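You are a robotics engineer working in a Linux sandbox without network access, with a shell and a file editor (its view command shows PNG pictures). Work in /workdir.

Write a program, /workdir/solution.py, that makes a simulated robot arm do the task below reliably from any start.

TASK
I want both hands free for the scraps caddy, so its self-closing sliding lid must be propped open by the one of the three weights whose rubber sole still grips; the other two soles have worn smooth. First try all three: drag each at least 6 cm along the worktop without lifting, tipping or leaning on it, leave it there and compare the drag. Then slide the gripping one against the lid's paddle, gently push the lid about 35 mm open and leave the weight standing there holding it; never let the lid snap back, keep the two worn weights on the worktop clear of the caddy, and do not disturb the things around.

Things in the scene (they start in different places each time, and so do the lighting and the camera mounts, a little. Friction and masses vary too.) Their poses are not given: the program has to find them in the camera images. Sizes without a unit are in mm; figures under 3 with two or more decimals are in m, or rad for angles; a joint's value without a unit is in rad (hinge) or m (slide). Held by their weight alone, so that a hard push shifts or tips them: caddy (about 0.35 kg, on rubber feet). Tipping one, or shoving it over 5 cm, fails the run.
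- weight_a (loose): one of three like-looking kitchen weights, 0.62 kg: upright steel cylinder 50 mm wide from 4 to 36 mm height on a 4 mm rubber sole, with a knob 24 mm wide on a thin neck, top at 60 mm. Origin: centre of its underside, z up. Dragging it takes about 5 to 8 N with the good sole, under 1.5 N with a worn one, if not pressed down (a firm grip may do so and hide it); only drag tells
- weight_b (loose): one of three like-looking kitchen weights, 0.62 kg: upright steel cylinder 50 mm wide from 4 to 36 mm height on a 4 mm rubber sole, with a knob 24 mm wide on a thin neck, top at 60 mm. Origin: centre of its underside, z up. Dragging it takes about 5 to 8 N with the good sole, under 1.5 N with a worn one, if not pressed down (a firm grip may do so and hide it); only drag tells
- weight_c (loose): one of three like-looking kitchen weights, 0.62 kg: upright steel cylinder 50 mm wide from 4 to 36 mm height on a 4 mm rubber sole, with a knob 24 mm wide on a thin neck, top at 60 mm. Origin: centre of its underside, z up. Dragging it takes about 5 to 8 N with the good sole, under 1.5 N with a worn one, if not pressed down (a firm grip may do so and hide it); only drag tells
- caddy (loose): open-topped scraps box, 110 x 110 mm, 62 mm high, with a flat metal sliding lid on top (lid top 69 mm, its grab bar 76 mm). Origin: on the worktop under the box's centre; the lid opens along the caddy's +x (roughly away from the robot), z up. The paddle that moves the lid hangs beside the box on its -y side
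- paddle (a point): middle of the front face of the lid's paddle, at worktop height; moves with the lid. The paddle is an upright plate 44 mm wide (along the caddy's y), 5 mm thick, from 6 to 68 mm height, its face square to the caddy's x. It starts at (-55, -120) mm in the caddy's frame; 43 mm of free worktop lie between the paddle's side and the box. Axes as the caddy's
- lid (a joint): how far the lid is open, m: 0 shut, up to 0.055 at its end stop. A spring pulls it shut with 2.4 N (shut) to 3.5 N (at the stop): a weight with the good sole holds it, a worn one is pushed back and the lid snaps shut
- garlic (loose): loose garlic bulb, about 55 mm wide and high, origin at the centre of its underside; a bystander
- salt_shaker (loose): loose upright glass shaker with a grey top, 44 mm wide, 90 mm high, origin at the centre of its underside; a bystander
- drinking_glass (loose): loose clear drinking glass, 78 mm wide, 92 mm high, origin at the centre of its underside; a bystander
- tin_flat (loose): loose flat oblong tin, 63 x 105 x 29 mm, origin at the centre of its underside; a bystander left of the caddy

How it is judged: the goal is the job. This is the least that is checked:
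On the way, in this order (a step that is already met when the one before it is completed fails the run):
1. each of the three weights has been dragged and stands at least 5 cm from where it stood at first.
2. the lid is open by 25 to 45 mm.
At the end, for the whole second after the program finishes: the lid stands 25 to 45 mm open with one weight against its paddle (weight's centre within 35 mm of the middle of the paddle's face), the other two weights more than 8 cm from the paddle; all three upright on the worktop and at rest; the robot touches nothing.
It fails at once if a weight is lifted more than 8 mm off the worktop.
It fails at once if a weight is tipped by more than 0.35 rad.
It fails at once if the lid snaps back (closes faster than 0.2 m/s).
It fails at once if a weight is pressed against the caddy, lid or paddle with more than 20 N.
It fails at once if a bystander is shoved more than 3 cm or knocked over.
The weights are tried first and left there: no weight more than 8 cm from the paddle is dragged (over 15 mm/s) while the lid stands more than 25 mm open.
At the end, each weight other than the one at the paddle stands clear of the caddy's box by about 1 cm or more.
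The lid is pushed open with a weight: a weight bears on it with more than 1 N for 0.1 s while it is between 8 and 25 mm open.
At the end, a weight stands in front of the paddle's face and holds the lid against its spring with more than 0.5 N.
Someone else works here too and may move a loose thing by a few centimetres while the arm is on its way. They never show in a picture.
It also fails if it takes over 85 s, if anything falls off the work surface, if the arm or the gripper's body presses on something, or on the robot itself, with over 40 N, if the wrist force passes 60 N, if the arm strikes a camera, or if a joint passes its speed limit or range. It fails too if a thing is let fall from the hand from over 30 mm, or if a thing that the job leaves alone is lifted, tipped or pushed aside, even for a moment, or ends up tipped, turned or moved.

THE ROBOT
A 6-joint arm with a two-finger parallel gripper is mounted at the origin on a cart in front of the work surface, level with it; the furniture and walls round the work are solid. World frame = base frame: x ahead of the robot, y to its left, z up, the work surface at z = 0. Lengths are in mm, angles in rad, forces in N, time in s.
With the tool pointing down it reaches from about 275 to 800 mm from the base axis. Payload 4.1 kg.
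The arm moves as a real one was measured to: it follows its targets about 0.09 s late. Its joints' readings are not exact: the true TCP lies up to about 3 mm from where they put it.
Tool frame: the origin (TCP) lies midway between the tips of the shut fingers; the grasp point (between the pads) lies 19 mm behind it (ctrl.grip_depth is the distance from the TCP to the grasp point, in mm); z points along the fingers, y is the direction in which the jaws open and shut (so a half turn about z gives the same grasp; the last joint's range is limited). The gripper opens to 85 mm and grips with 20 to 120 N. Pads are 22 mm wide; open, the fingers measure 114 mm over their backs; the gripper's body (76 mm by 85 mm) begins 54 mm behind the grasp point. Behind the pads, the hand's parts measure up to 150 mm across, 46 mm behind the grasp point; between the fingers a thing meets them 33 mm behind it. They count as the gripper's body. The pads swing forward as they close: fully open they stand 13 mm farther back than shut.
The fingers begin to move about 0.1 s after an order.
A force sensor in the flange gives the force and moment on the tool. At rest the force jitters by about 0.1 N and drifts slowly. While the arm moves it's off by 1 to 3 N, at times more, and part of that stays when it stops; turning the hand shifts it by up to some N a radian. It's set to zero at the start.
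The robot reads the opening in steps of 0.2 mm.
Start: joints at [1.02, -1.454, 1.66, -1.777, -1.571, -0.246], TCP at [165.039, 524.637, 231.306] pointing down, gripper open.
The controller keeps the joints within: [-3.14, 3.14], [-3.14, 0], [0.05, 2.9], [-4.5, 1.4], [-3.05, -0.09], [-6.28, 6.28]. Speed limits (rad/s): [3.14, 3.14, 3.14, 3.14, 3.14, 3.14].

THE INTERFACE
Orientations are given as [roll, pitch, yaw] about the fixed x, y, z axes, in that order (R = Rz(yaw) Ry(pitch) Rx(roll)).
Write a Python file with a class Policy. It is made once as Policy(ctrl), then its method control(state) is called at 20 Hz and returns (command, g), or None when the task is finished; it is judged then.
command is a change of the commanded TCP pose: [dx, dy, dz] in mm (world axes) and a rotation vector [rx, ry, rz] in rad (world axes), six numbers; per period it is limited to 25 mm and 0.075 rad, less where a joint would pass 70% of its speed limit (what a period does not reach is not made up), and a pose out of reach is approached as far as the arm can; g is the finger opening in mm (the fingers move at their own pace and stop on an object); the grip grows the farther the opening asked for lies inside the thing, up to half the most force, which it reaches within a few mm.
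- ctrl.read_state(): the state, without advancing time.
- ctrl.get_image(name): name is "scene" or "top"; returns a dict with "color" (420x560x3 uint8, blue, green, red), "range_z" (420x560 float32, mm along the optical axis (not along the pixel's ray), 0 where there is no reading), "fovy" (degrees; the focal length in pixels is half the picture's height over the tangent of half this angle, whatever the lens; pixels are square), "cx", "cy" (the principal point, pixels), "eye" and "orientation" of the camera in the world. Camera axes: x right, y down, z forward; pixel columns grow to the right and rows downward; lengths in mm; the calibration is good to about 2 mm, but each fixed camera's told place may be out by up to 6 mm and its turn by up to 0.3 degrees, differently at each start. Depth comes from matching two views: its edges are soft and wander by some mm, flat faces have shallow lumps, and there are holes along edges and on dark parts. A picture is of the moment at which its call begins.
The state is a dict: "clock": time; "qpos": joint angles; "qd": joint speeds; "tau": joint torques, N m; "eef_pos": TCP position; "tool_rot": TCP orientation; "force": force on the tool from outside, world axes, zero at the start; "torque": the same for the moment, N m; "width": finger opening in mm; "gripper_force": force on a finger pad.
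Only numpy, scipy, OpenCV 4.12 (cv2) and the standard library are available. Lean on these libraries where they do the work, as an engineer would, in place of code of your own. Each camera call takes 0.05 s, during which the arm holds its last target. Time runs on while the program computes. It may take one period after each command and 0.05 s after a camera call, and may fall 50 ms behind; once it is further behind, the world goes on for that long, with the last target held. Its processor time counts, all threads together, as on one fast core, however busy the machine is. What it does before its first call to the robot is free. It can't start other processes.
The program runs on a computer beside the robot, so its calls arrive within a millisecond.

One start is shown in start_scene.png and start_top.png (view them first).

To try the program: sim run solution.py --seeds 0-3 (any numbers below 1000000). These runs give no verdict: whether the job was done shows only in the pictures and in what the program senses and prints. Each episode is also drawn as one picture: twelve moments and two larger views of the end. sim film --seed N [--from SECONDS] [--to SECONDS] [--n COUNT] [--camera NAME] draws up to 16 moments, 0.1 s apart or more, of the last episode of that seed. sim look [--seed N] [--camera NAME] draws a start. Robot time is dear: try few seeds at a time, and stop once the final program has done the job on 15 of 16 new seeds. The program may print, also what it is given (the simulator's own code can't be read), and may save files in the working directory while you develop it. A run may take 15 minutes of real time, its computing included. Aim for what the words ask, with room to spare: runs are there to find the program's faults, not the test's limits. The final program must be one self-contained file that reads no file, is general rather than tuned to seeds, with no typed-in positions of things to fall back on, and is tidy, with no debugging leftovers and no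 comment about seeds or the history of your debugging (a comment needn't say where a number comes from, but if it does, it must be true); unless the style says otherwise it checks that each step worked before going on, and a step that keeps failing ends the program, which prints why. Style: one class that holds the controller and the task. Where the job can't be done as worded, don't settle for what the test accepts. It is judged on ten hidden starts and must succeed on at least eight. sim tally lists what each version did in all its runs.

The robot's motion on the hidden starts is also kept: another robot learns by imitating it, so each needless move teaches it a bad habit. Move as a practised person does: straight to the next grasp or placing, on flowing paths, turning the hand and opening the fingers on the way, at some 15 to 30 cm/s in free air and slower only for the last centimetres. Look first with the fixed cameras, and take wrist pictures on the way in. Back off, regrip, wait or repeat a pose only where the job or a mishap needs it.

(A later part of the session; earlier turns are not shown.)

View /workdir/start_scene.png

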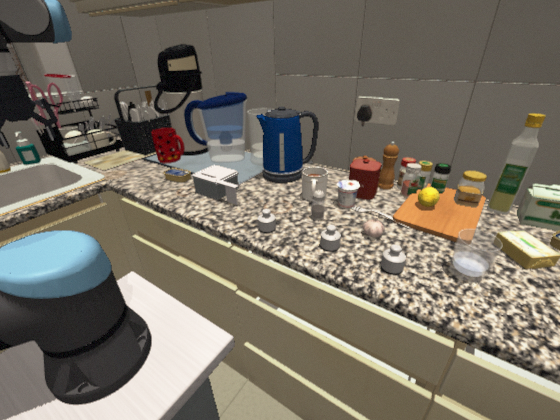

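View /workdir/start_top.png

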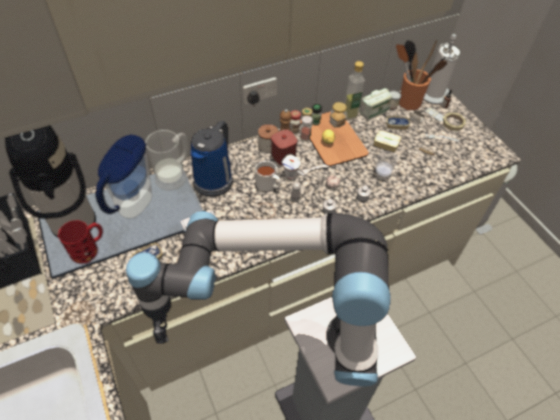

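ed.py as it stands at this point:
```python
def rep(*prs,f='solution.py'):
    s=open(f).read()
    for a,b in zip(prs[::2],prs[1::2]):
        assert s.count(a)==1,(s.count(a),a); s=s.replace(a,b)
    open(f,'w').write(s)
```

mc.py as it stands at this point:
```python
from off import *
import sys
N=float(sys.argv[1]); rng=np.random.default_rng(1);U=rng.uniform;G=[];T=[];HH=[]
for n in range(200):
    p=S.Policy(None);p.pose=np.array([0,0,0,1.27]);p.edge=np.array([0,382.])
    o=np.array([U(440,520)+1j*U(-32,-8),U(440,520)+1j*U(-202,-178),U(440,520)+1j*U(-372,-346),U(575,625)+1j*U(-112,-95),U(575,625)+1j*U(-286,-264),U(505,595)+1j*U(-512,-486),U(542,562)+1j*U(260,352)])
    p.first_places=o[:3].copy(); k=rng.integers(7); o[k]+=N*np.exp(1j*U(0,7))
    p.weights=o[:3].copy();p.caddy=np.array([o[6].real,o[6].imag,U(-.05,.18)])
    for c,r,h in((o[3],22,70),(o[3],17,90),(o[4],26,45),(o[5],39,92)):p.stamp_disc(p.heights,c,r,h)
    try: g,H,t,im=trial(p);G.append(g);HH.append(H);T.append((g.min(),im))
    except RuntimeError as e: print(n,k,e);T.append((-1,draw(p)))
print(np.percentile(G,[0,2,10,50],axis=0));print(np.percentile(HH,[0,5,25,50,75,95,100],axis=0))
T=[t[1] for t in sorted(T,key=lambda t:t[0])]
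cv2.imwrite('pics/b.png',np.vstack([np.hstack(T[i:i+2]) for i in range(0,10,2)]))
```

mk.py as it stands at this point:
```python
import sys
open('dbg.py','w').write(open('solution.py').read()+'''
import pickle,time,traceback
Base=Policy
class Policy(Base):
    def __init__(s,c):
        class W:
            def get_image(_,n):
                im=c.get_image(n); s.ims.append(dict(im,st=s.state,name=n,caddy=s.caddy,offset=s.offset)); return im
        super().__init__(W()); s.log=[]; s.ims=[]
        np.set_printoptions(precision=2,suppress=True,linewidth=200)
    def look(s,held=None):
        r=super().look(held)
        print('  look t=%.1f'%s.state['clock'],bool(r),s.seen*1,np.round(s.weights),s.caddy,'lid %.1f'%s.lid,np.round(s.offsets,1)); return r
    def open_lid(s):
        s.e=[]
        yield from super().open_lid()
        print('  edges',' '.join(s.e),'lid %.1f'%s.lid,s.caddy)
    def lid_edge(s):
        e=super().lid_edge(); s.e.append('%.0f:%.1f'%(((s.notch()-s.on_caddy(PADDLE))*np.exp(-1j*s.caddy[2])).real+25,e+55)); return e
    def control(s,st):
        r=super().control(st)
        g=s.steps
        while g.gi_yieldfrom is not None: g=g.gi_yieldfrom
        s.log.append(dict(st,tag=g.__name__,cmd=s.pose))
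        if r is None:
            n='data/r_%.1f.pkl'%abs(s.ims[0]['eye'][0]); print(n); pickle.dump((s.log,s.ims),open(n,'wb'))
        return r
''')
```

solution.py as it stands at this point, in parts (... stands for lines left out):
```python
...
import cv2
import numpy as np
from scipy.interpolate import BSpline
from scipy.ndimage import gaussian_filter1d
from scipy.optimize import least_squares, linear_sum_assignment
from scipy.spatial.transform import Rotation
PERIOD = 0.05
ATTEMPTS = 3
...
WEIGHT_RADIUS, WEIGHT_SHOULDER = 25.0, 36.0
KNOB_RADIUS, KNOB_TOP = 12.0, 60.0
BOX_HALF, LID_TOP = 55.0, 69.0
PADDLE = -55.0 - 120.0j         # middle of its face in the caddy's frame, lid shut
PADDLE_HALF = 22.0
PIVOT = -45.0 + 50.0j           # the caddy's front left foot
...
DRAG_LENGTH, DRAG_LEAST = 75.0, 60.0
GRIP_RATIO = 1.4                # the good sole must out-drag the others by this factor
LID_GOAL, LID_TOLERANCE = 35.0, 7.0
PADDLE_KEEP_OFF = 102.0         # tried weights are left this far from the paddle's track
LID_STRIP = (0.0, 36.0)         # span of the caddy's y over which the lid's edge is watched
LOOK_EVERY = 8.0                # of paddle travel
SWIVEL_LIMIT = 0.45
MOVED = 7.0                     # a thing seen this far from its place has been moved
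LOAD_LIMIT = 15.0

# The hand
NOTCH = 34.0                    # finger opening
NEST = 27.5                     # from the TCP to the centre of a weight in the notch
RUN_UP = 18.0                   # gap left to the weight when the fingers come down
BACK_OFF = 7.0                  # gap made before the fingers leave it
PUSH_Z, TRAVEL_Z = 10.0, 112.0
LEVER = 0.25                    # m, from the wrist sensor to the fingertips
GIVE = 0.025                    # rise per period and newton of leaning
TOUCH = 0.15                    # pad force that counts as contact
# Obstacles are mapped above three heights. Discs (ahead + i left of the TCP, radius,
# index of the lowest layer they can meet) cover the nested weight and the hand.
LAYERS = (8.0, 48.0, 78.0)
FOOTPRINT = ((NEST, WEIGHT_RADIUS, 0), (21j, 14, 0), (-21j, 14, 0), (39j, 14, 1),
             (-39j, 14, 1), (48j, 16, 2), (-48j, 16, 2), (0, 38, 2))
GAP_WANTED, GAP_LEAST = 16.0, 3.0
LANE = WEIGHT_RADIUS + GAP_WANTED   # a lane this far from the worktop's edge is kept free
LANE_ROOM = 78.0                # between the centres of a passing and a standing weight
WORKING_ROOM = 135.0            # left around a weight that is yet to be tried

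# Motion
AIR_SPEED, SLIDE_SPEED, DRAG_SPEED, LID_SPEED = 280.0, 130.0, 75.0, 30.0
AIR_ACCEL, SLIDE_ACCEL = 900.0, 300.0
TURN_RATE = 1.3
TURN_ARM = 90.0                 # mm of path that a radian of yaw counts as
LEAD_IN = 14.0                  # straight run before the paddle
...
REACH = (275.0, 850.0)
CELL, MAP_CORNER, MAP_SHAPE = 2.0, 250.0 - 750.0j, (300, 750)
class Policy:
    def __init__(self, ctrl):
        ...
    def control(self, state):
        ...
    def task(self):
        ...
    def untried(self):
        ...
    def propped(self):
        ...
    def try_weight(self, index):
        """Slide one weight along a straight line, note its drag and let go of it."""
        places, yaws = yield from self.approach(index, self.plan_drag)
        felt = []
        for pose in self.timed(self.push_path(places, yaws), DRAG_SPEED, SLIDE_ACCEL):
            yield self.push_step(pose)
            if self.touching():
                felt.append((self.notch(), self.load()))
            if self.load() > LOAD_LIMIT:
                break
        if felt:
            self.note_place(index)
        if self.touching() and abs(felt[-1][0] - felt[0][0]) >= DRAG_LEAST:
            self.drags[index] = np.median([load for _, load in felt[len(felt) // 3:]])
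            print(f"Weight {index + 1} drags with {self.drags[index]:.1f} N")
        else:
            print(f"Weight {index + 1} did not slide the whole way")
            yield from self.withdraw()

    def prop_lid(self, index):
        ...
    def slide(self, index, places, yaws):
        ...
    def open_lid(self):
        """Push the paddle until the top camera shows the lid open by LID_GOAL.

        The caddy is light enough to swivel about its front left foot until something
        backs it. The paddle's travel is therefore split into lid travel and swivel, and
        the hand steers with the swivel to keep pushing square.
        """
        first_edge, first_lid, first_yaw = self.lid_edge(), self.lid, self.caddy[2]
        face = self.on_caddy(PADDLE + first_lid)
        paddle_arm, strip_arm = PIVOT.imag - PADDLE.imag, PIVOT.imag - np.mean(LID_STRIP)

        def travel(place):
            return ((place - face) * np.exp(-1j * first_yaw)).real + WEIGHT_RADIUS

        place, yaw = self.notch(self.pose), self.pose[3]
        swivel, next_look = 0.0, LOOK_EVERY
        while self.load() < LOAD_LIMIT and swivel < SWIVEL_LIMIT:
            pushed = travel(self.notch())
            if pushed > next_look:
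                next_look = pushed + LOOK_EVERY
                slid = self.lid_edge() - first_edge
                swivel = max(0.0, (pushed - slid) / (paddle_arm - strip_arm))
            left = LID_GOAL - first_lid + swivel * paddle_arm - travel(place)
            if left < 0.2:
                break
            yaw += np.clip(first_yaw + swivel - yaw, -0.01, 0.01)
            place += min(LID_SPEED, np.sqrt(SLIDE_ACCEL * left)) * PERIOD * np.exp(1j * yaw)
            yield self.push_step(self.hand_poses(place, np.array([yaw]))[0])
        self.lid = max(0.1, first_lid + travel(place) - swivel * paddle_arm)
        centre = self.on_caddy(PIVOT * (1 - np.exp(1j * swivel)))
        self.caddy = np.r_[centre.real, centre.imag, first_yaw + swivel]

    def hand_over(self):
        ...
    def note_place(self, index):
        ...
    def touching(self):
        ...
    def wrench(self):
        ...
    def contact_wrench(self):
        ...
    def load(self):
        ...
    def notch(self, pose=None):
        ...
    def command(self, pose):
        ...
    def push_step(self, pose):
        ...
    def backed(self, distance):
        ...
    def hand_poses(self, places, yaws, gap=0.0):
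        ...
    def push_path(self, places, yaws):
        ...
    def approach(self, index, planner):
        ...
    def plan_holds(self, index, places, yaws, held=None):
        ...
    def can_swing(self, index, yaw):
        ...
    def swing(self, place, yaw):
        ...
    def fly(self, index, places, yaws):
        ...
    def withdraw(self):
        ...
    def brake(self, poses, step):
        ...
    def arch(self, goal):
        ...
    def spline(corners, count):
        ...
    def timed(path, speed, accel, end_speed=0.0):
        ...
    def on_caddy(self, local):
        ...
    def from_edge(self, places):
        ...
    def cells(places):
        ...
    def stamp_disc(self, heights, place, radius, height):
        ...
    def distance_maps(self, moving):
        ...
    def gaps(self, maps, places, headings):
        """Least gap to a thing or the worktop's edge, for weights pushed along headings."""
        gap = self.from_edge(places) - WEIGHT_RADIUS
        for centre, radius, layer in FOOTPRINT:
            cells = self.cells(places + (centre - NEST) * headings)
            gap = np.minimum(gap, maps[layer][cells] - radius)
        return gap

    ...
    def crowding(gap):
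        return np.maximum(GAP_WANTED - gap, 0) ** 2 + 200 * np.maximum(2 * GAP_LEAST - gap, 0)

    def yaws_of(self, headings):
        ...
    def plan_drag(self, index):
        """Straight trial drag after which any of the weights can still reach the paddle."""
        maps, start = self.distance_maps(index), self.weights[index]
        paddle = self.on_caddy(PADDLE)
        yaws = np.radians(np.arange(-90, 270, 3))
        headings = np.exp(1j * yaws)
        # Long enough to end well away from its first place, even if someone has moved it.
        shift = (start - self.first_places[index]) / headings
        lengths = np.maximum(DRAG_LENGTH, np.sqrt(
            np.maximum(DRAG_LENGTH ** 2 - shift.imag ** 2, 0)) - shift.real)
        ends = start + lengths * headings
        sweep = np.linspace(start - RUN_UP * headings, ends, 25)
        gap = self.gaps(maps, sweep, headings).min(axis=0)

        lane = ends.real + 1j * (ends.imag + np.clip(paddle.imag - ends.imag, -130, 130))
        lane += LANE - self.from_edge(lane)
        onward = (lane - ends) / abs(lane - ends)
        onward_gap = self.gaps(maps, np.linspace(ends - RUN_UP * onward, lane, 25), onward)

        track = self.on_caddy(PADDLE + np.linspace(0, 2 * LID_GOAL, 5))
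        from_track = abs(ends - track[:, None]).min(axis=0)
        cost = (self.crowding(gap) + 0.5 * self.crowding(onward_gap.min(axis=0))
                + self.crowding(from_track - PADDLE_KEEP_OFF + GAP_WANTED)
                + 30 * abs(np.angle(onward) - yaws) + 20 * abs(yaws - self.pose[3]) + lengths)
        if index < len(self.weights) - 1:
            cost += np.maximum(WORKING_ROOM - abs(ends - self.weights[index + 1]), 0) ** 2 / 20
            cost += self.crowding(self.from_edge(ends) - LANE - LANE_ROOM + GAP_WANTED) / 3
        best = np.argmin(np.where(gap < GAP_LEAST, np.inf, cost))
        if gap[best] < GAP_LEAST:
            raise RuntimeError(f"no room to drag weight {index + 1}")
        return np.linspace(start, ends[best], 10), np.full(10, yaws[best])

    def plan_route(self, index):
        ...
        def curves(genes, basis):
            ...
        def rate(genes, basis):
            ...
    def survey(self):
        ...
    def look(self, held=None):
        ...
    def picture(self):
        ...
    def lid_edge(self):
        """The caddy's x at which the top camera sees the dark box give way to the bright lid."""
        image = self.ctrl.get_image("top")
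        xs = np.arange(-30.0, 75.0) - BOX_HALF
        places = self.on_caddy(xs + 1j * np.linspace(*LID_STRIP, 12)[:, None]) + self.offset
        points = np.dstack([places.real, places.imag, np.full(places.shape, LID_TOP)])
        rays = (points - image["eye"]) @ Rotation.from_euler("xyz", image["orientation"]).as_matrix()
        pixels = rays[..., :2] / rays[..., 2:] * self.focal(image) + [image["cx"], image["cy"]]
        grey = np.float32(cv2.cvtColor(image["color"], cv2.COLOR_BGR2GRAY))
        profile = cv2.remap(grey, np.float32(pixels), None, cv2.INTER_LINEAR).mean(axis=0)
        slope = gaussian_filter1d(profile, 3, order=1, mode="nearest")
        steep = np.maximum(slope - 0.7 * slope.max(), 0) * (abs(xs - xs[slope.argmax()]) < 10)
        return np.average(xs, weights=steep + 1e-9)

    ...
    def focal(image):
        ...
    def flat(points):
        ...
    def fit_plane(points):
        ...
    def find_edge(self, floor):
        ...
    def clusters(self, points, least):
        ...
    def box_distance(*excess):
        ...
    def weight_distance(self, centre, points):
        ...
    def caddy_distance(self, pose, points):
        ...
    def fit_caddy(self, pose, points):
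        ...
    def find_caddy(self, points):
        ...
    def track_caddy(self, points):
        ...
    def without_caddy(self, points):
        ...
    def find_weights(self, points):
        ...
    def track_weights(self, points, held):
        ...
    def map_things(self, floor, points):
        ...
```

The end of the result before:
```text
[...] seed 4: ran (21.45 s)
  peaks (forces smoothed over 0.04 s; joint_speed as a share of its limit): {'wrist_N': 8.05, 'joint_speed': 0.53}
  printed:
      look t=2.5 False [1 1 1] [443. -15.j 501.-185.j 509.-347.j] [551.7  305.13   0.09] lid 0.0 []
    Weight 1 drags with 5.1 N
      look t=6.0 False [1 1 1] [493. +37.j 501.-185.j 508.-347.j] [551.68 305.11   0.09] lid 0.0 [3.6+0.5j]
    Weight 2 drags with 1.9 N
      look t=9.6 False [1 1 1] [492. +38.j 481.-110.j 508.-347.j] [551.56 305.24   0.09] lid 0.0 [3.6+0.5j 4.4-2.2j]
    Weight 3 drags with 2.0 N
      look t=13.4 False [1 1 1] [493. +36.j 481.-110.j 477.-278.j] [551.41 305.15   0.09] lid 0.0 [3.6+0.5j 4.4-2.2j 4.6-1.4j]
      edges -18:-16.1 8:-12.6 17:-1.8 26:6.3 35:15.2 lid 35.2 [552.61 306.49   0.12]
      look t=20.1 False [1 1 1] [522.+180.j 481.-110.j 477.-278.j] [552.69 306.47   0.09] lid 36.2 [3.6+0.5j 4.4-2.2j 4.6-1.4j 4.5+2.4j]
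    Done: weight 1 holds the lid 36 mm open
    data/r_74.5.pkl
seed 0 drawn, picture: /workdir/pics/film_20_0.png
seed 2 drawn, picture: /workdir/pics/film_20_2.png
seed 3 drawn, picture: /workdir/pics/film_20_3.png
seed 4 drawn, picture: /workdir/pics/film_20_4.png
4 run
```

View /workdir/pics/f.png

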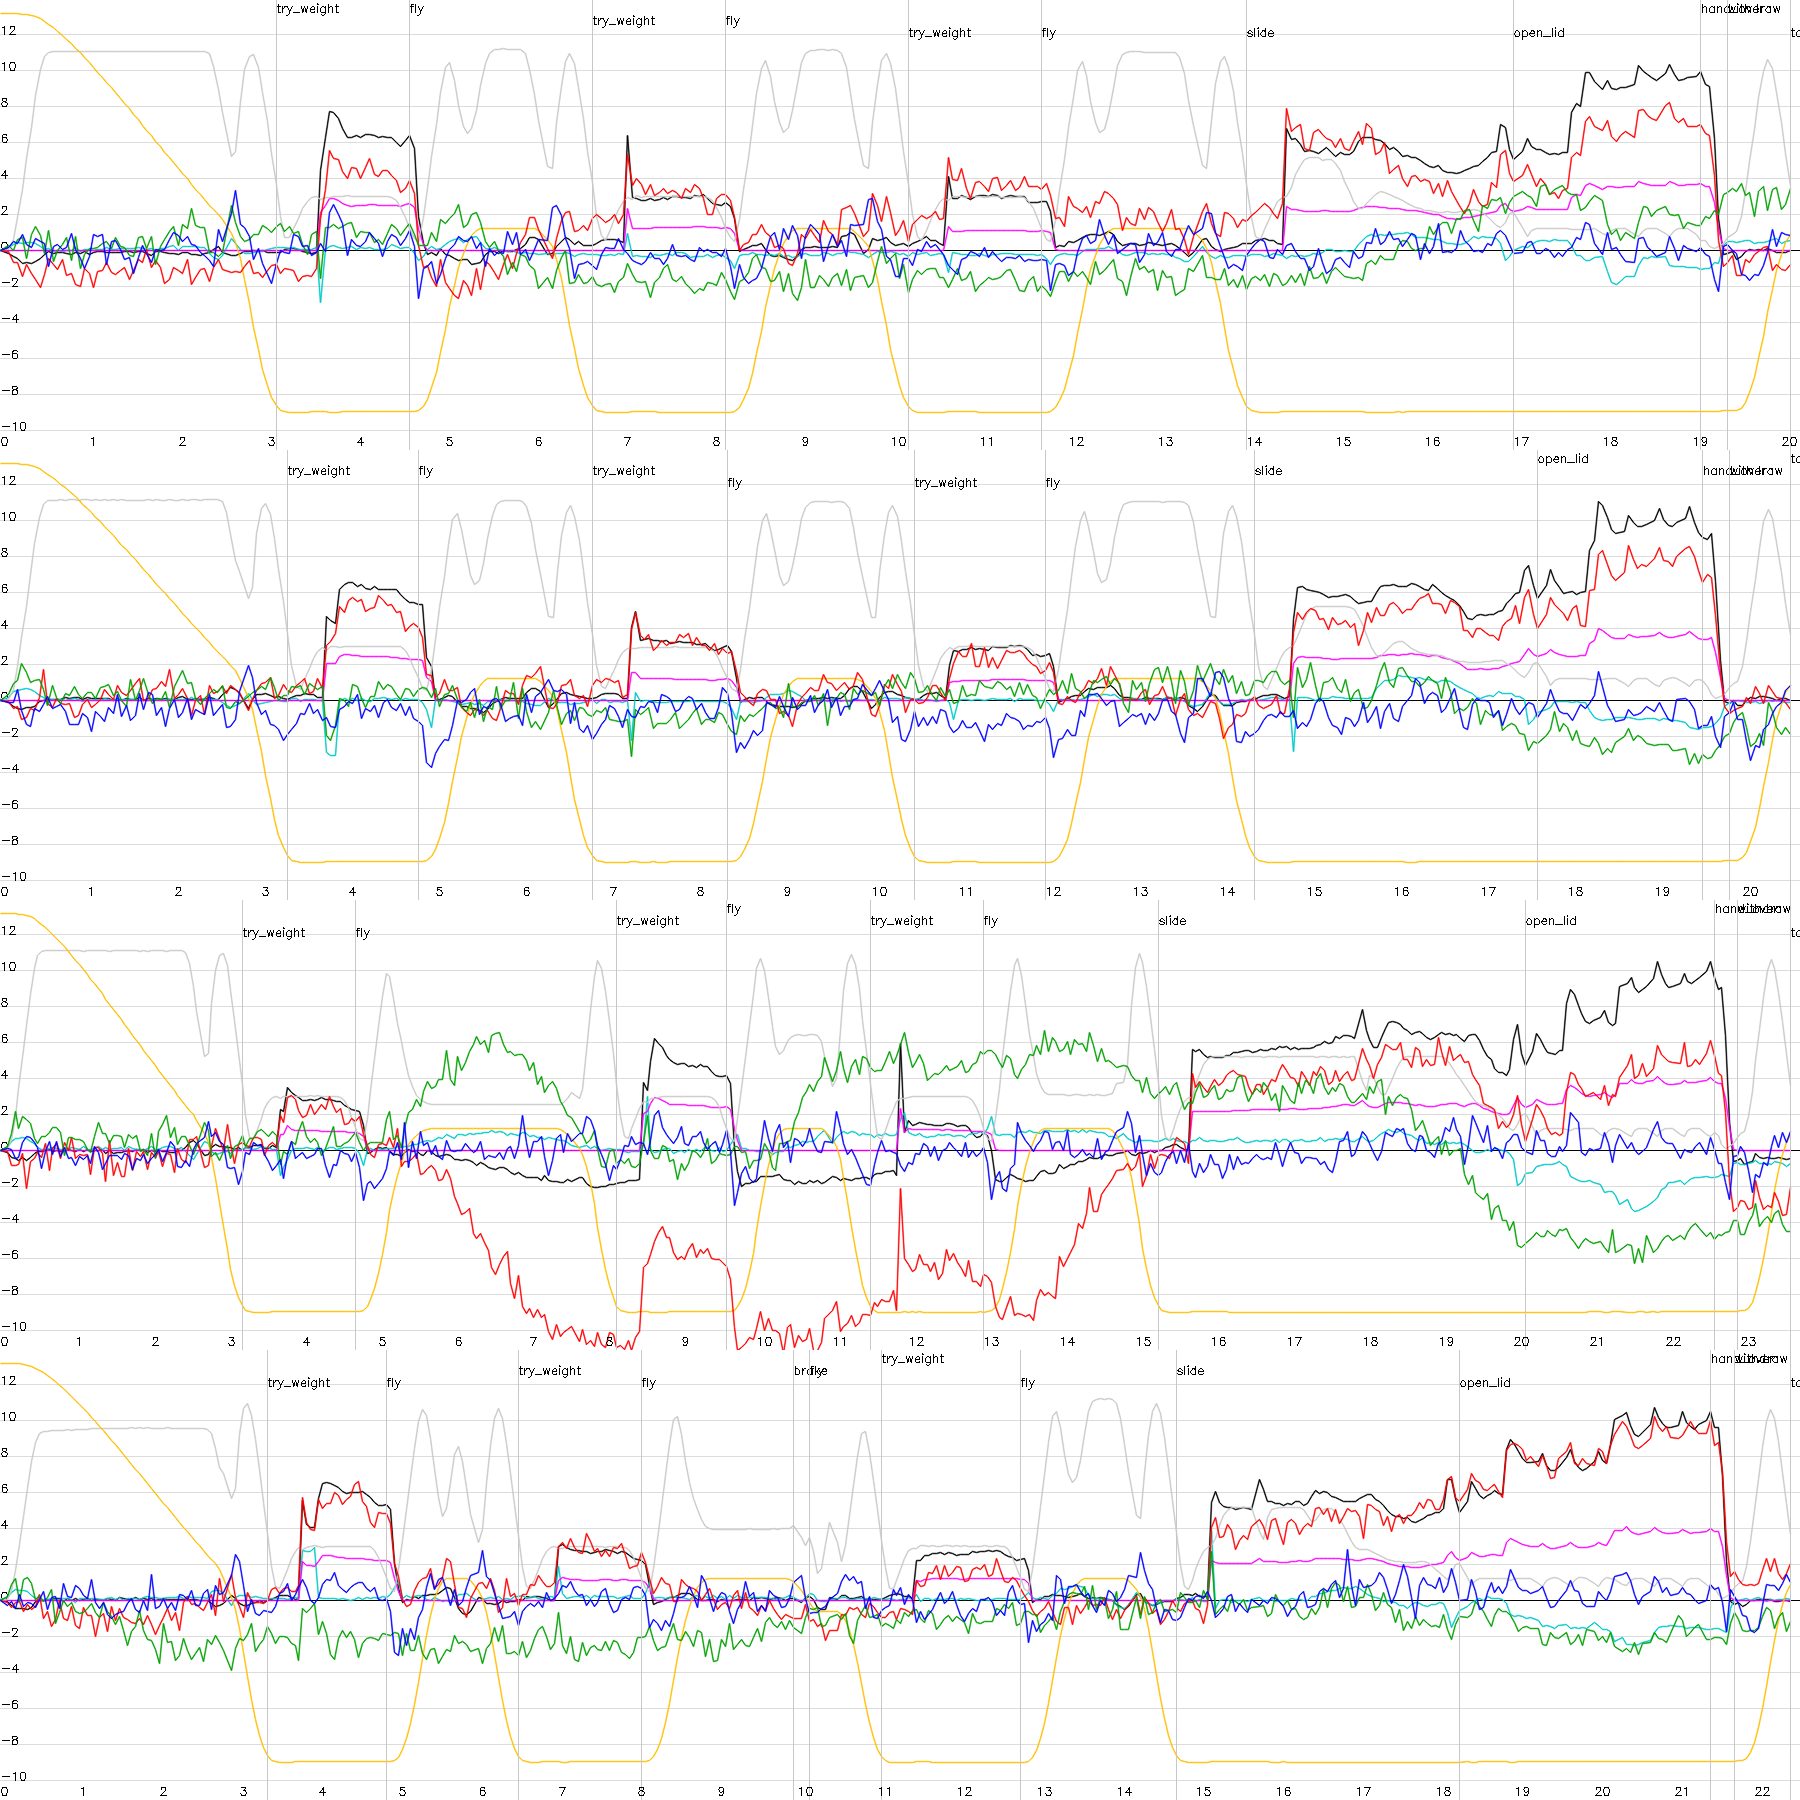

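```bash
cd /workdir; python3 - <<'E'
from ed import rep
s=open('solution.py').read()
def seg(a,b): return s[s.index(a):s.index(b)]
rep("NEST = 27.5 ","NEST = 29.0 ",
"np.arange(-30.0, 75.0)","np.arange(-40.0, 80.0)",
"(39j, 14, 1),\n             (-39j, 14, 1)","(37j, 14, 1),\n             (-37j, 14, 1)","(0, 38, 2)","(0, 32, 2)",
"LANE = WEIGHT_RADIUS + GAP_WANTED   # a lane","EDGE_LIMIT = 22.0               # a weight's centre this near the worktop's edge has no gap\nLANE = EDGE_LIMIT + GAP_WANTED  # a lane",
"LANE_ROOM = 78.0","LANE_ROOM = 74.0",
"self.from_edge(places) - WEIGHT_RADIUS","self.from_edge(places) - EDGE_LIMIT",
"200 * np.maximum(2 * GAP_LEAST - gap, 0)","150 * np.maximum(GAP_WANTED / 2 - gap, 0)",
seg("        lane = ends.real","        track = self.on_caddy"),'''        # From each end, the easiest of a few straight ways on into the lane.
        lanes = ends + 1j * np.minimum(paddle.imag - ends.imag, [[70], [130], [190]])
        lanes += LANE - self.from_edge(lanes)
        onward = np.exp(1j * np.angle(lanes - ends))
        onward_gap = self.gaps(maps, np.linspace(ends - RUN_UP * onward, lanes, 25), onward)
        onward_cost = self.crowding(onward_gap.min(axis=0)) / 2 + 40 * abs(np.angle(onward) - yaws)

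''',
seg("        cost = (self.crowding(gap) +","        if index < len(self.weights) - 1"),'''        cost = (lengths + 40 * abs(yaws - self.pose[3]) + onward_cost.min(axis=0)
                + self.crowding(gap) + self.crowding(from_track - PADDLE_KEEP_OFF + GAP_WANTED))
''',
"abs(felt[-1][0] - felt[0][0])","abs(self.weights[index] - felt[0][0])",
"        self.lid = max(0.1, first_lid","        # Not zero, so that the next look measures the lid.\n        self.lid = max(1.0, first_lid",
)
E
python3 off.py; python3 mc.py 25; python3 mk.py; mv data/r_* old; sim run dbg.py --seeds 5-10 | grep -v drawn
```

```text
0 0.057 0.037 0.053 [np.False_, np.False_] [ True  True  True] [544.87 318.97   0.16] 928 [44.17 16.56 11.37 19.58 12.58  8.97] [ 81. 105.  90.]
1 0.048 0.035 0.053 [np.False_, np.False_] [ True  True  True] [559.86 325.45   0.  ] 807 [48.51 31.94 34.57 20.   13.79 11.  ] [93. 54. 96.]
2 0.055 0.038 0.052 [np.False_, np.False_] [ True  True  True] [553.38 324.86   0.14] 939 [41.8  14.58 25.75 19.18  7.79 13.  ] [ 87.  -3. 108.]
3 0.049 0.035 0.052 [np.False_, np.False_] [ True  True  True] [551.71 304.67   0.09] 984 [30.07 12.16 47.29 20.   11.39  8.18] [ 51. 105. 114.]
4 0.054 0.036 0.052 [np.False_, np.False_] [ True  True  True] [545.13 266.34   0.04] 996 [41.76 35.34 35.79 13.36 18.79 12.58] [ 30. 102. 108.]
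5 0.043 0.036 0.052 [np.False_, np.False_] [ True  True  True] [546.6  346.22   0.15] 915 [44.99 36.58 39.49 19.18 12.18 11.  ] [63. 57. 99.]
6 0.049 0.035 0.052 [np.False_, np.False_] [ True  True  True] [551.39 349.85   0.16] 941 [26.59 55.71 21.73 19.18 12.58 10.58] [108.  93. 102.]
7 0.046 0.034 0.053 [np.False_, np.False_] [ True  True  True] [559.58 302.55   0.  ] 850 [42.12 28.19 27.35 18.   12.97 11.  ] [ 78. 102. 108.]
8 0.040 0.033 0.053 [np.False_, np.False_] [ True  True  True] [556.7  332.74  -0.02] 822 [33.1  15.76 38.88 18.   11.36  9.  ] [ 54. 108. 108.]
9 0.044 0.036 0.053 [np.False_, np.False_] [ True  True  True] [553.46 318.38   0.12] 1014 [50.51 38.53 38.29 19.97 13.   11.  ] [78. 87. 96.]
[[14.58  3.84  8.97 12.18  8.97  5.38]
 [15.36 14.75 11.37 14.99 10.56  8.58]
 [19.72 20.53 15.33 17.   11.36  9.39]
 [41.27 39.94 32.52 19.29 12.97 11.  ]]
[[  9.   -69.   -15.  ]
 [ 26.85 -12.    96.  ]
 [ 57.    60.    99.  ]
 [ 72.    75.   105.  ]
 [ 87.    93.   111.  ]
 [108.   108.   117.  ]
 [120.   252.   195.  ]]
seed 5: ran (22.3 s)
  peaks (forces smoothed over 0.04 s; joint_speed as a share of its limit): {'wrist_N': 8.81, 'joint_speed': 0.46}
  printed:
      look t=2.6 False [1 1 1] [461. -24.j 455.-183.j 460.-364.j] [546.46 346.29   0.15] lid 0.0 []
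    Weight 1 drags with 4.5 N
      look t=6.1 False [1 1 1] [497. +43.j 455.-183.j 460.-364.j] [546.69 345.96   0.15] lid 0.0 [-1.3+0.5j]
    Weight 2 drags with 2.1 N
      look t=9.7 False [1 1 1] [497. +42.j 495.-119.j 460.-364.j] [546.75 345.89   0.15] lid 0.0 [-1.3+0.5j -1.2-0.9j]
    Weight 3 drags with 2.0 N
      look t=13.6 False [1 1 1] [497. +43.j 496.-119.j 449.-289.j] [546.68 345.91   0.15] lid 0.0 [-1.3+0.5j -1.2-0.9j -2.1-1.8j]
      edges -18:-10.1 9:-8.7 18:-6.9 27:-2.8 35:9.0 44:17.0 53:25.9 lid 35.2 [551.58 352.73   0.28]
      look t=20.9 False [1 1 1] [539.+226.j 496.-119.j 449.-288.j] [551.38 350.73   0.25] lid 37.6 [-1.3+0.5j -1.2-0.9j -2.1-1.8j  0.1+1.j ]
    Done: weight 1 holds the lid 38 mm open
    data/r_79.0.pkl
seed 6: ran (22.85 s)
  peaks (forces smoothed over 0.04 s; joint_speed as a share of its limit): {'wrist_N': 8.4, 'joint_speed': 0.46}
  printed:
      look t=2.8 False [1 1 1] [519. -27.j 499.-189.j 466.-370.j] [551.95 349.62   0.16] lid 0.0 []
    Weight 1 drags with 2.0 N
      look t=6.3 False [1 1 1] [497. +45.j 498.-189.j 467.-369.j] [551.76 350.06   0.16] lid 0.0 [-1.1-0.3j]
    Weight 2 drags with 4.3 N
      look t=9.9 False [1 1 1] [498. +44.j 495.-113.j 467.-369.j] [551.61 350.19   0.16] lid 0.0 [-1.1-0.3j -1. -1.2j]
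    Weight 3 drags with 2.0 N
      look t=13.3 False [1 1 1] [497. +45.j 495.-114.j 452.-294.j] [551.51 350.62   0.16] lid 0.0 [-1.1-0.3j -1. -1.2j -1.5-2.2j]
      look t=15.9 False [0 0 1] [497. +45.j 423. +47.j 452.-293.j] [551.58 350.19   0.16] lid 0.0 [-1.1-0.3j -1. -1.2j -1.5-2.2j]
      edges -18:-0.2 9:1.3 18:8.3 27:17.8 35:26.5 44:35.0 lid 35.0 [554.2  353.67   0.22]
      look t=21.5 False [1 1 1] [497. +44.j 535.+228.j 452.-293.j] [553.75 352.99   0.22] lid 33.8 [-1.1-0.3j -1. -1.2j -1.5-2.2j  1.1-0.8j]
    Done: weight 2 holds the lid 34 mm open
    data/r_68.2.pkl
seed 7: ran (21.9 s)
  peaks (forces smoothed over 0.04 s; joint_speed as a share of its limit): {'wrist_N': 7.85, 'joint_speed': 0.45}
  printed:
      look t=2.6 False [1 1 1] [478. -11.j 504.-201.j 492.-369.j] [559.43 302.15   0.  ] lid 0.0 []
    Weight 1 drags with 4.2 N
      look t=6.2 False [1 1 1] [489. +59.j 504.-202.j 492.-369.j] [559.46 302.25   0.  ] lid 0.0 [3.9+3.2j]
    Weight 2 drags with 1.9 N
      look t=9.9 False [1 1 1] [489. +59.j 489.-125.j 492.-369.j] [559.41 301.99   0.  ] lid 0.0 [3.9+3.2j 3.3+1.2j]
    Weight 3 drags with 1.7 N
      look t=13.8 False [1 1 1] [489. +59.j 489.-126.j 469.-296.j] [559.46 302.07   0.  ] lid 0.0 [3.9+3.2j 3.3+1.2j 3.7+0.2j]
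      edges -18:-0.4 8:5.3 17:15.4 26:23.7 35:32.1 lid 35.1 [560.31 302.87   0.02]
      look t=20.6 False [1 1 1] [517.+182.j 488.-125.j 469.-296.j] [559.77 304.82  -0.  ] lid 37.0 [3.9+3.2j 3.3+1.2j 3.7+0.2j 4.6+1.9j]
    Done: weight 1 holds the lid 37 mm open
    data/r_99.8.pkl
seed 8: ran (22.45 s)
  peaks (forces smoothed over 0.04 s; joint_speed as a share of its limit): {'wrist_N': 7.89, 'joint_speed': 0.47}; upsets: ['weight_a was moved 16 mm at 6.1 s']
  printed:
      look t=2.5 False [1 1 1] [454. -18.j 516.-193.j 472.-346.j] [556.83 332.88  -0.02] lid 0.0 []
    Weight 1 drags with 4.2 N
    Weight 3 stands 16 mm from where it was
      look t=6.1 True [1 1 1] [502. +45.j 515.-194.j 482.-333.j] [556.95 332.97  -0.02] lid 0.0 [-4.6-2.1j]
    Weight 2 drags with 1.8 N
      look t=9.6 False [1 1 1] [501. +44.j 492.-123.j 482.-333.j] [557.07 333.15  -0.02] lid 0.0 [-4.6-2.1j -4. -0.j ]
    Weight 3 drags with 1.9 N
      look t=13.3 False [1 1 1] [502. +43.j 493.-124.j 455.-262.j] [557.16 333.07  -0.02] lid 0.0 [-4.6-2.1j -4. -0.j  -4.2-1.9j]
      edges -18:-8.2 9:-6.7 18:-5.4 26:-2.1 35:10.2 44:17.7 53:26.8 lid 35.2 [563.49 339.25   0.11]
      look t=21.1 False [1 1 1] [532.+217.j 492.-123.j 455.-263.j] [564.15 335.69   0.09] lid 36.3 [-4.6-2.1j -4. -0.j  -4.2-1.9j -4.2-0.4j]
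    Done: weight 1 holds the lid 36 mm open
    data/r_100.8.pkl
seed 9: ran (21.6 s)
  peaks (forces smoothed over 0.04 s; joint_speed as a share of its limit): {'wrist_N': 9.06, 'joint_speed': 0.45}; upsets: ['weight_a was moved 22 mm at 2.6 s']
  printed:
    Weight 2 stands 21 mm from where it was
      look t=2.6 True [1 1 1] [478. -17.j 466.-196.j 448.-347.j] [553.28 318.21   0.13] lid 0.0 []
    Weight 1 drags with 4.0 N
      look t=6.2 False [1 1 1] [491. +57.j 466.-196.j 447.-346.j] [553.3  317.94   0.13] lid 0.0 [3.4+0.1j]
    Weight 2 drags with 1.8 N
      look t=10.0 False [1 1 1] [490. +56.j 488.-109.j 447.-345.j] [553.17 318.27   0.13] lid 0.0 [3.4+0.1j 4.5-1.7j]
    Weight 3 drags with 1.8 N
      look t=13.8 False [1 1 1] [490. +58.j 488.-109.j 439.-270.j] [553.34 318.16   0.12] lid 0.0 [3.4+0.1j 4.5-1.7j 4.3-2.2j]
      edges -18:2.6 9:9.7 18:19.1 27:27.9 lid 34.8 [553.74 318.63   0.13]
      look t=20.2 False [1 1 1] [524.+193.j 487.-109.j 439.-270.j] [553.75 317.8    0.12] lid 34.6 [3.4+0.1j 4.5-1.7j 4.3-2.2j 4.8-0.4j]
    Done: weight 1 holds the lid 35 mm open
    data/r_89.4.pkl
seed 10: ran (22.85 s)
  peaks (forces smoothed over 0.04 s; joint_speed as a share of its limit): {'wrist_N': 7.88, 'joint_speed': 0.47}
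  printed:
      look t=2.6 False [1 1 1] [470. -30.j 472.-183.j 463.-369.j] [558.05 316.86  -0.03] lid 0.0 []
    Weight 1 drags with 1.9 N
      look t=6.2 False [1 1 1] [495. +43.j 472.-183.j 462.-370.j] [558.02 316.86  -0.03] lid 0.0 [0.4-1.8j]
    Weight 2 drags with 4.0 N
      look t=9.8 False [1 1 1] [496. +42.j 500.-114.j 462.-369.j] [558.06 316.51  -0.03] lid 0.0 [ 0.4-1.8j -0.9-0.6j]
    Weight 3 drags with 1.9 N
      look t=13.2 False [1 1 1] [496. +44.j 498.-113.j 450.-294.j] [558.13 316.65  -0.03] lid 0.0 [ 0.4-1.8j -0.9-0.6j -0.2-1.5j]
      look t=15.8 False [0 0 1] [496. +44.j 423. +27.j 451.-295.j] [558.29 316.82  -0.03] lid 0.0 [ 0.4-1.8j -0.9-0.6j -0.2-1.5j]
      edges -18:-8.2 9:-6.4 18:-2.1 27:8.0 36:16.0 45:25.4 lid 35.0 [562.24 320.42   0.05]
      look t=21.5 False [1 1 1] [496. +42.j 521.+199.j 450.-295.j] [562.8  319.6    0.06] lid 31.1 [ 0.4-1.8j -0.9-0.6j -0.2-1.5j  1.4-0.6j]
    Done: weight 2 holds the lid 31 mm open
    data/r_99.1.pkl
6 run
```

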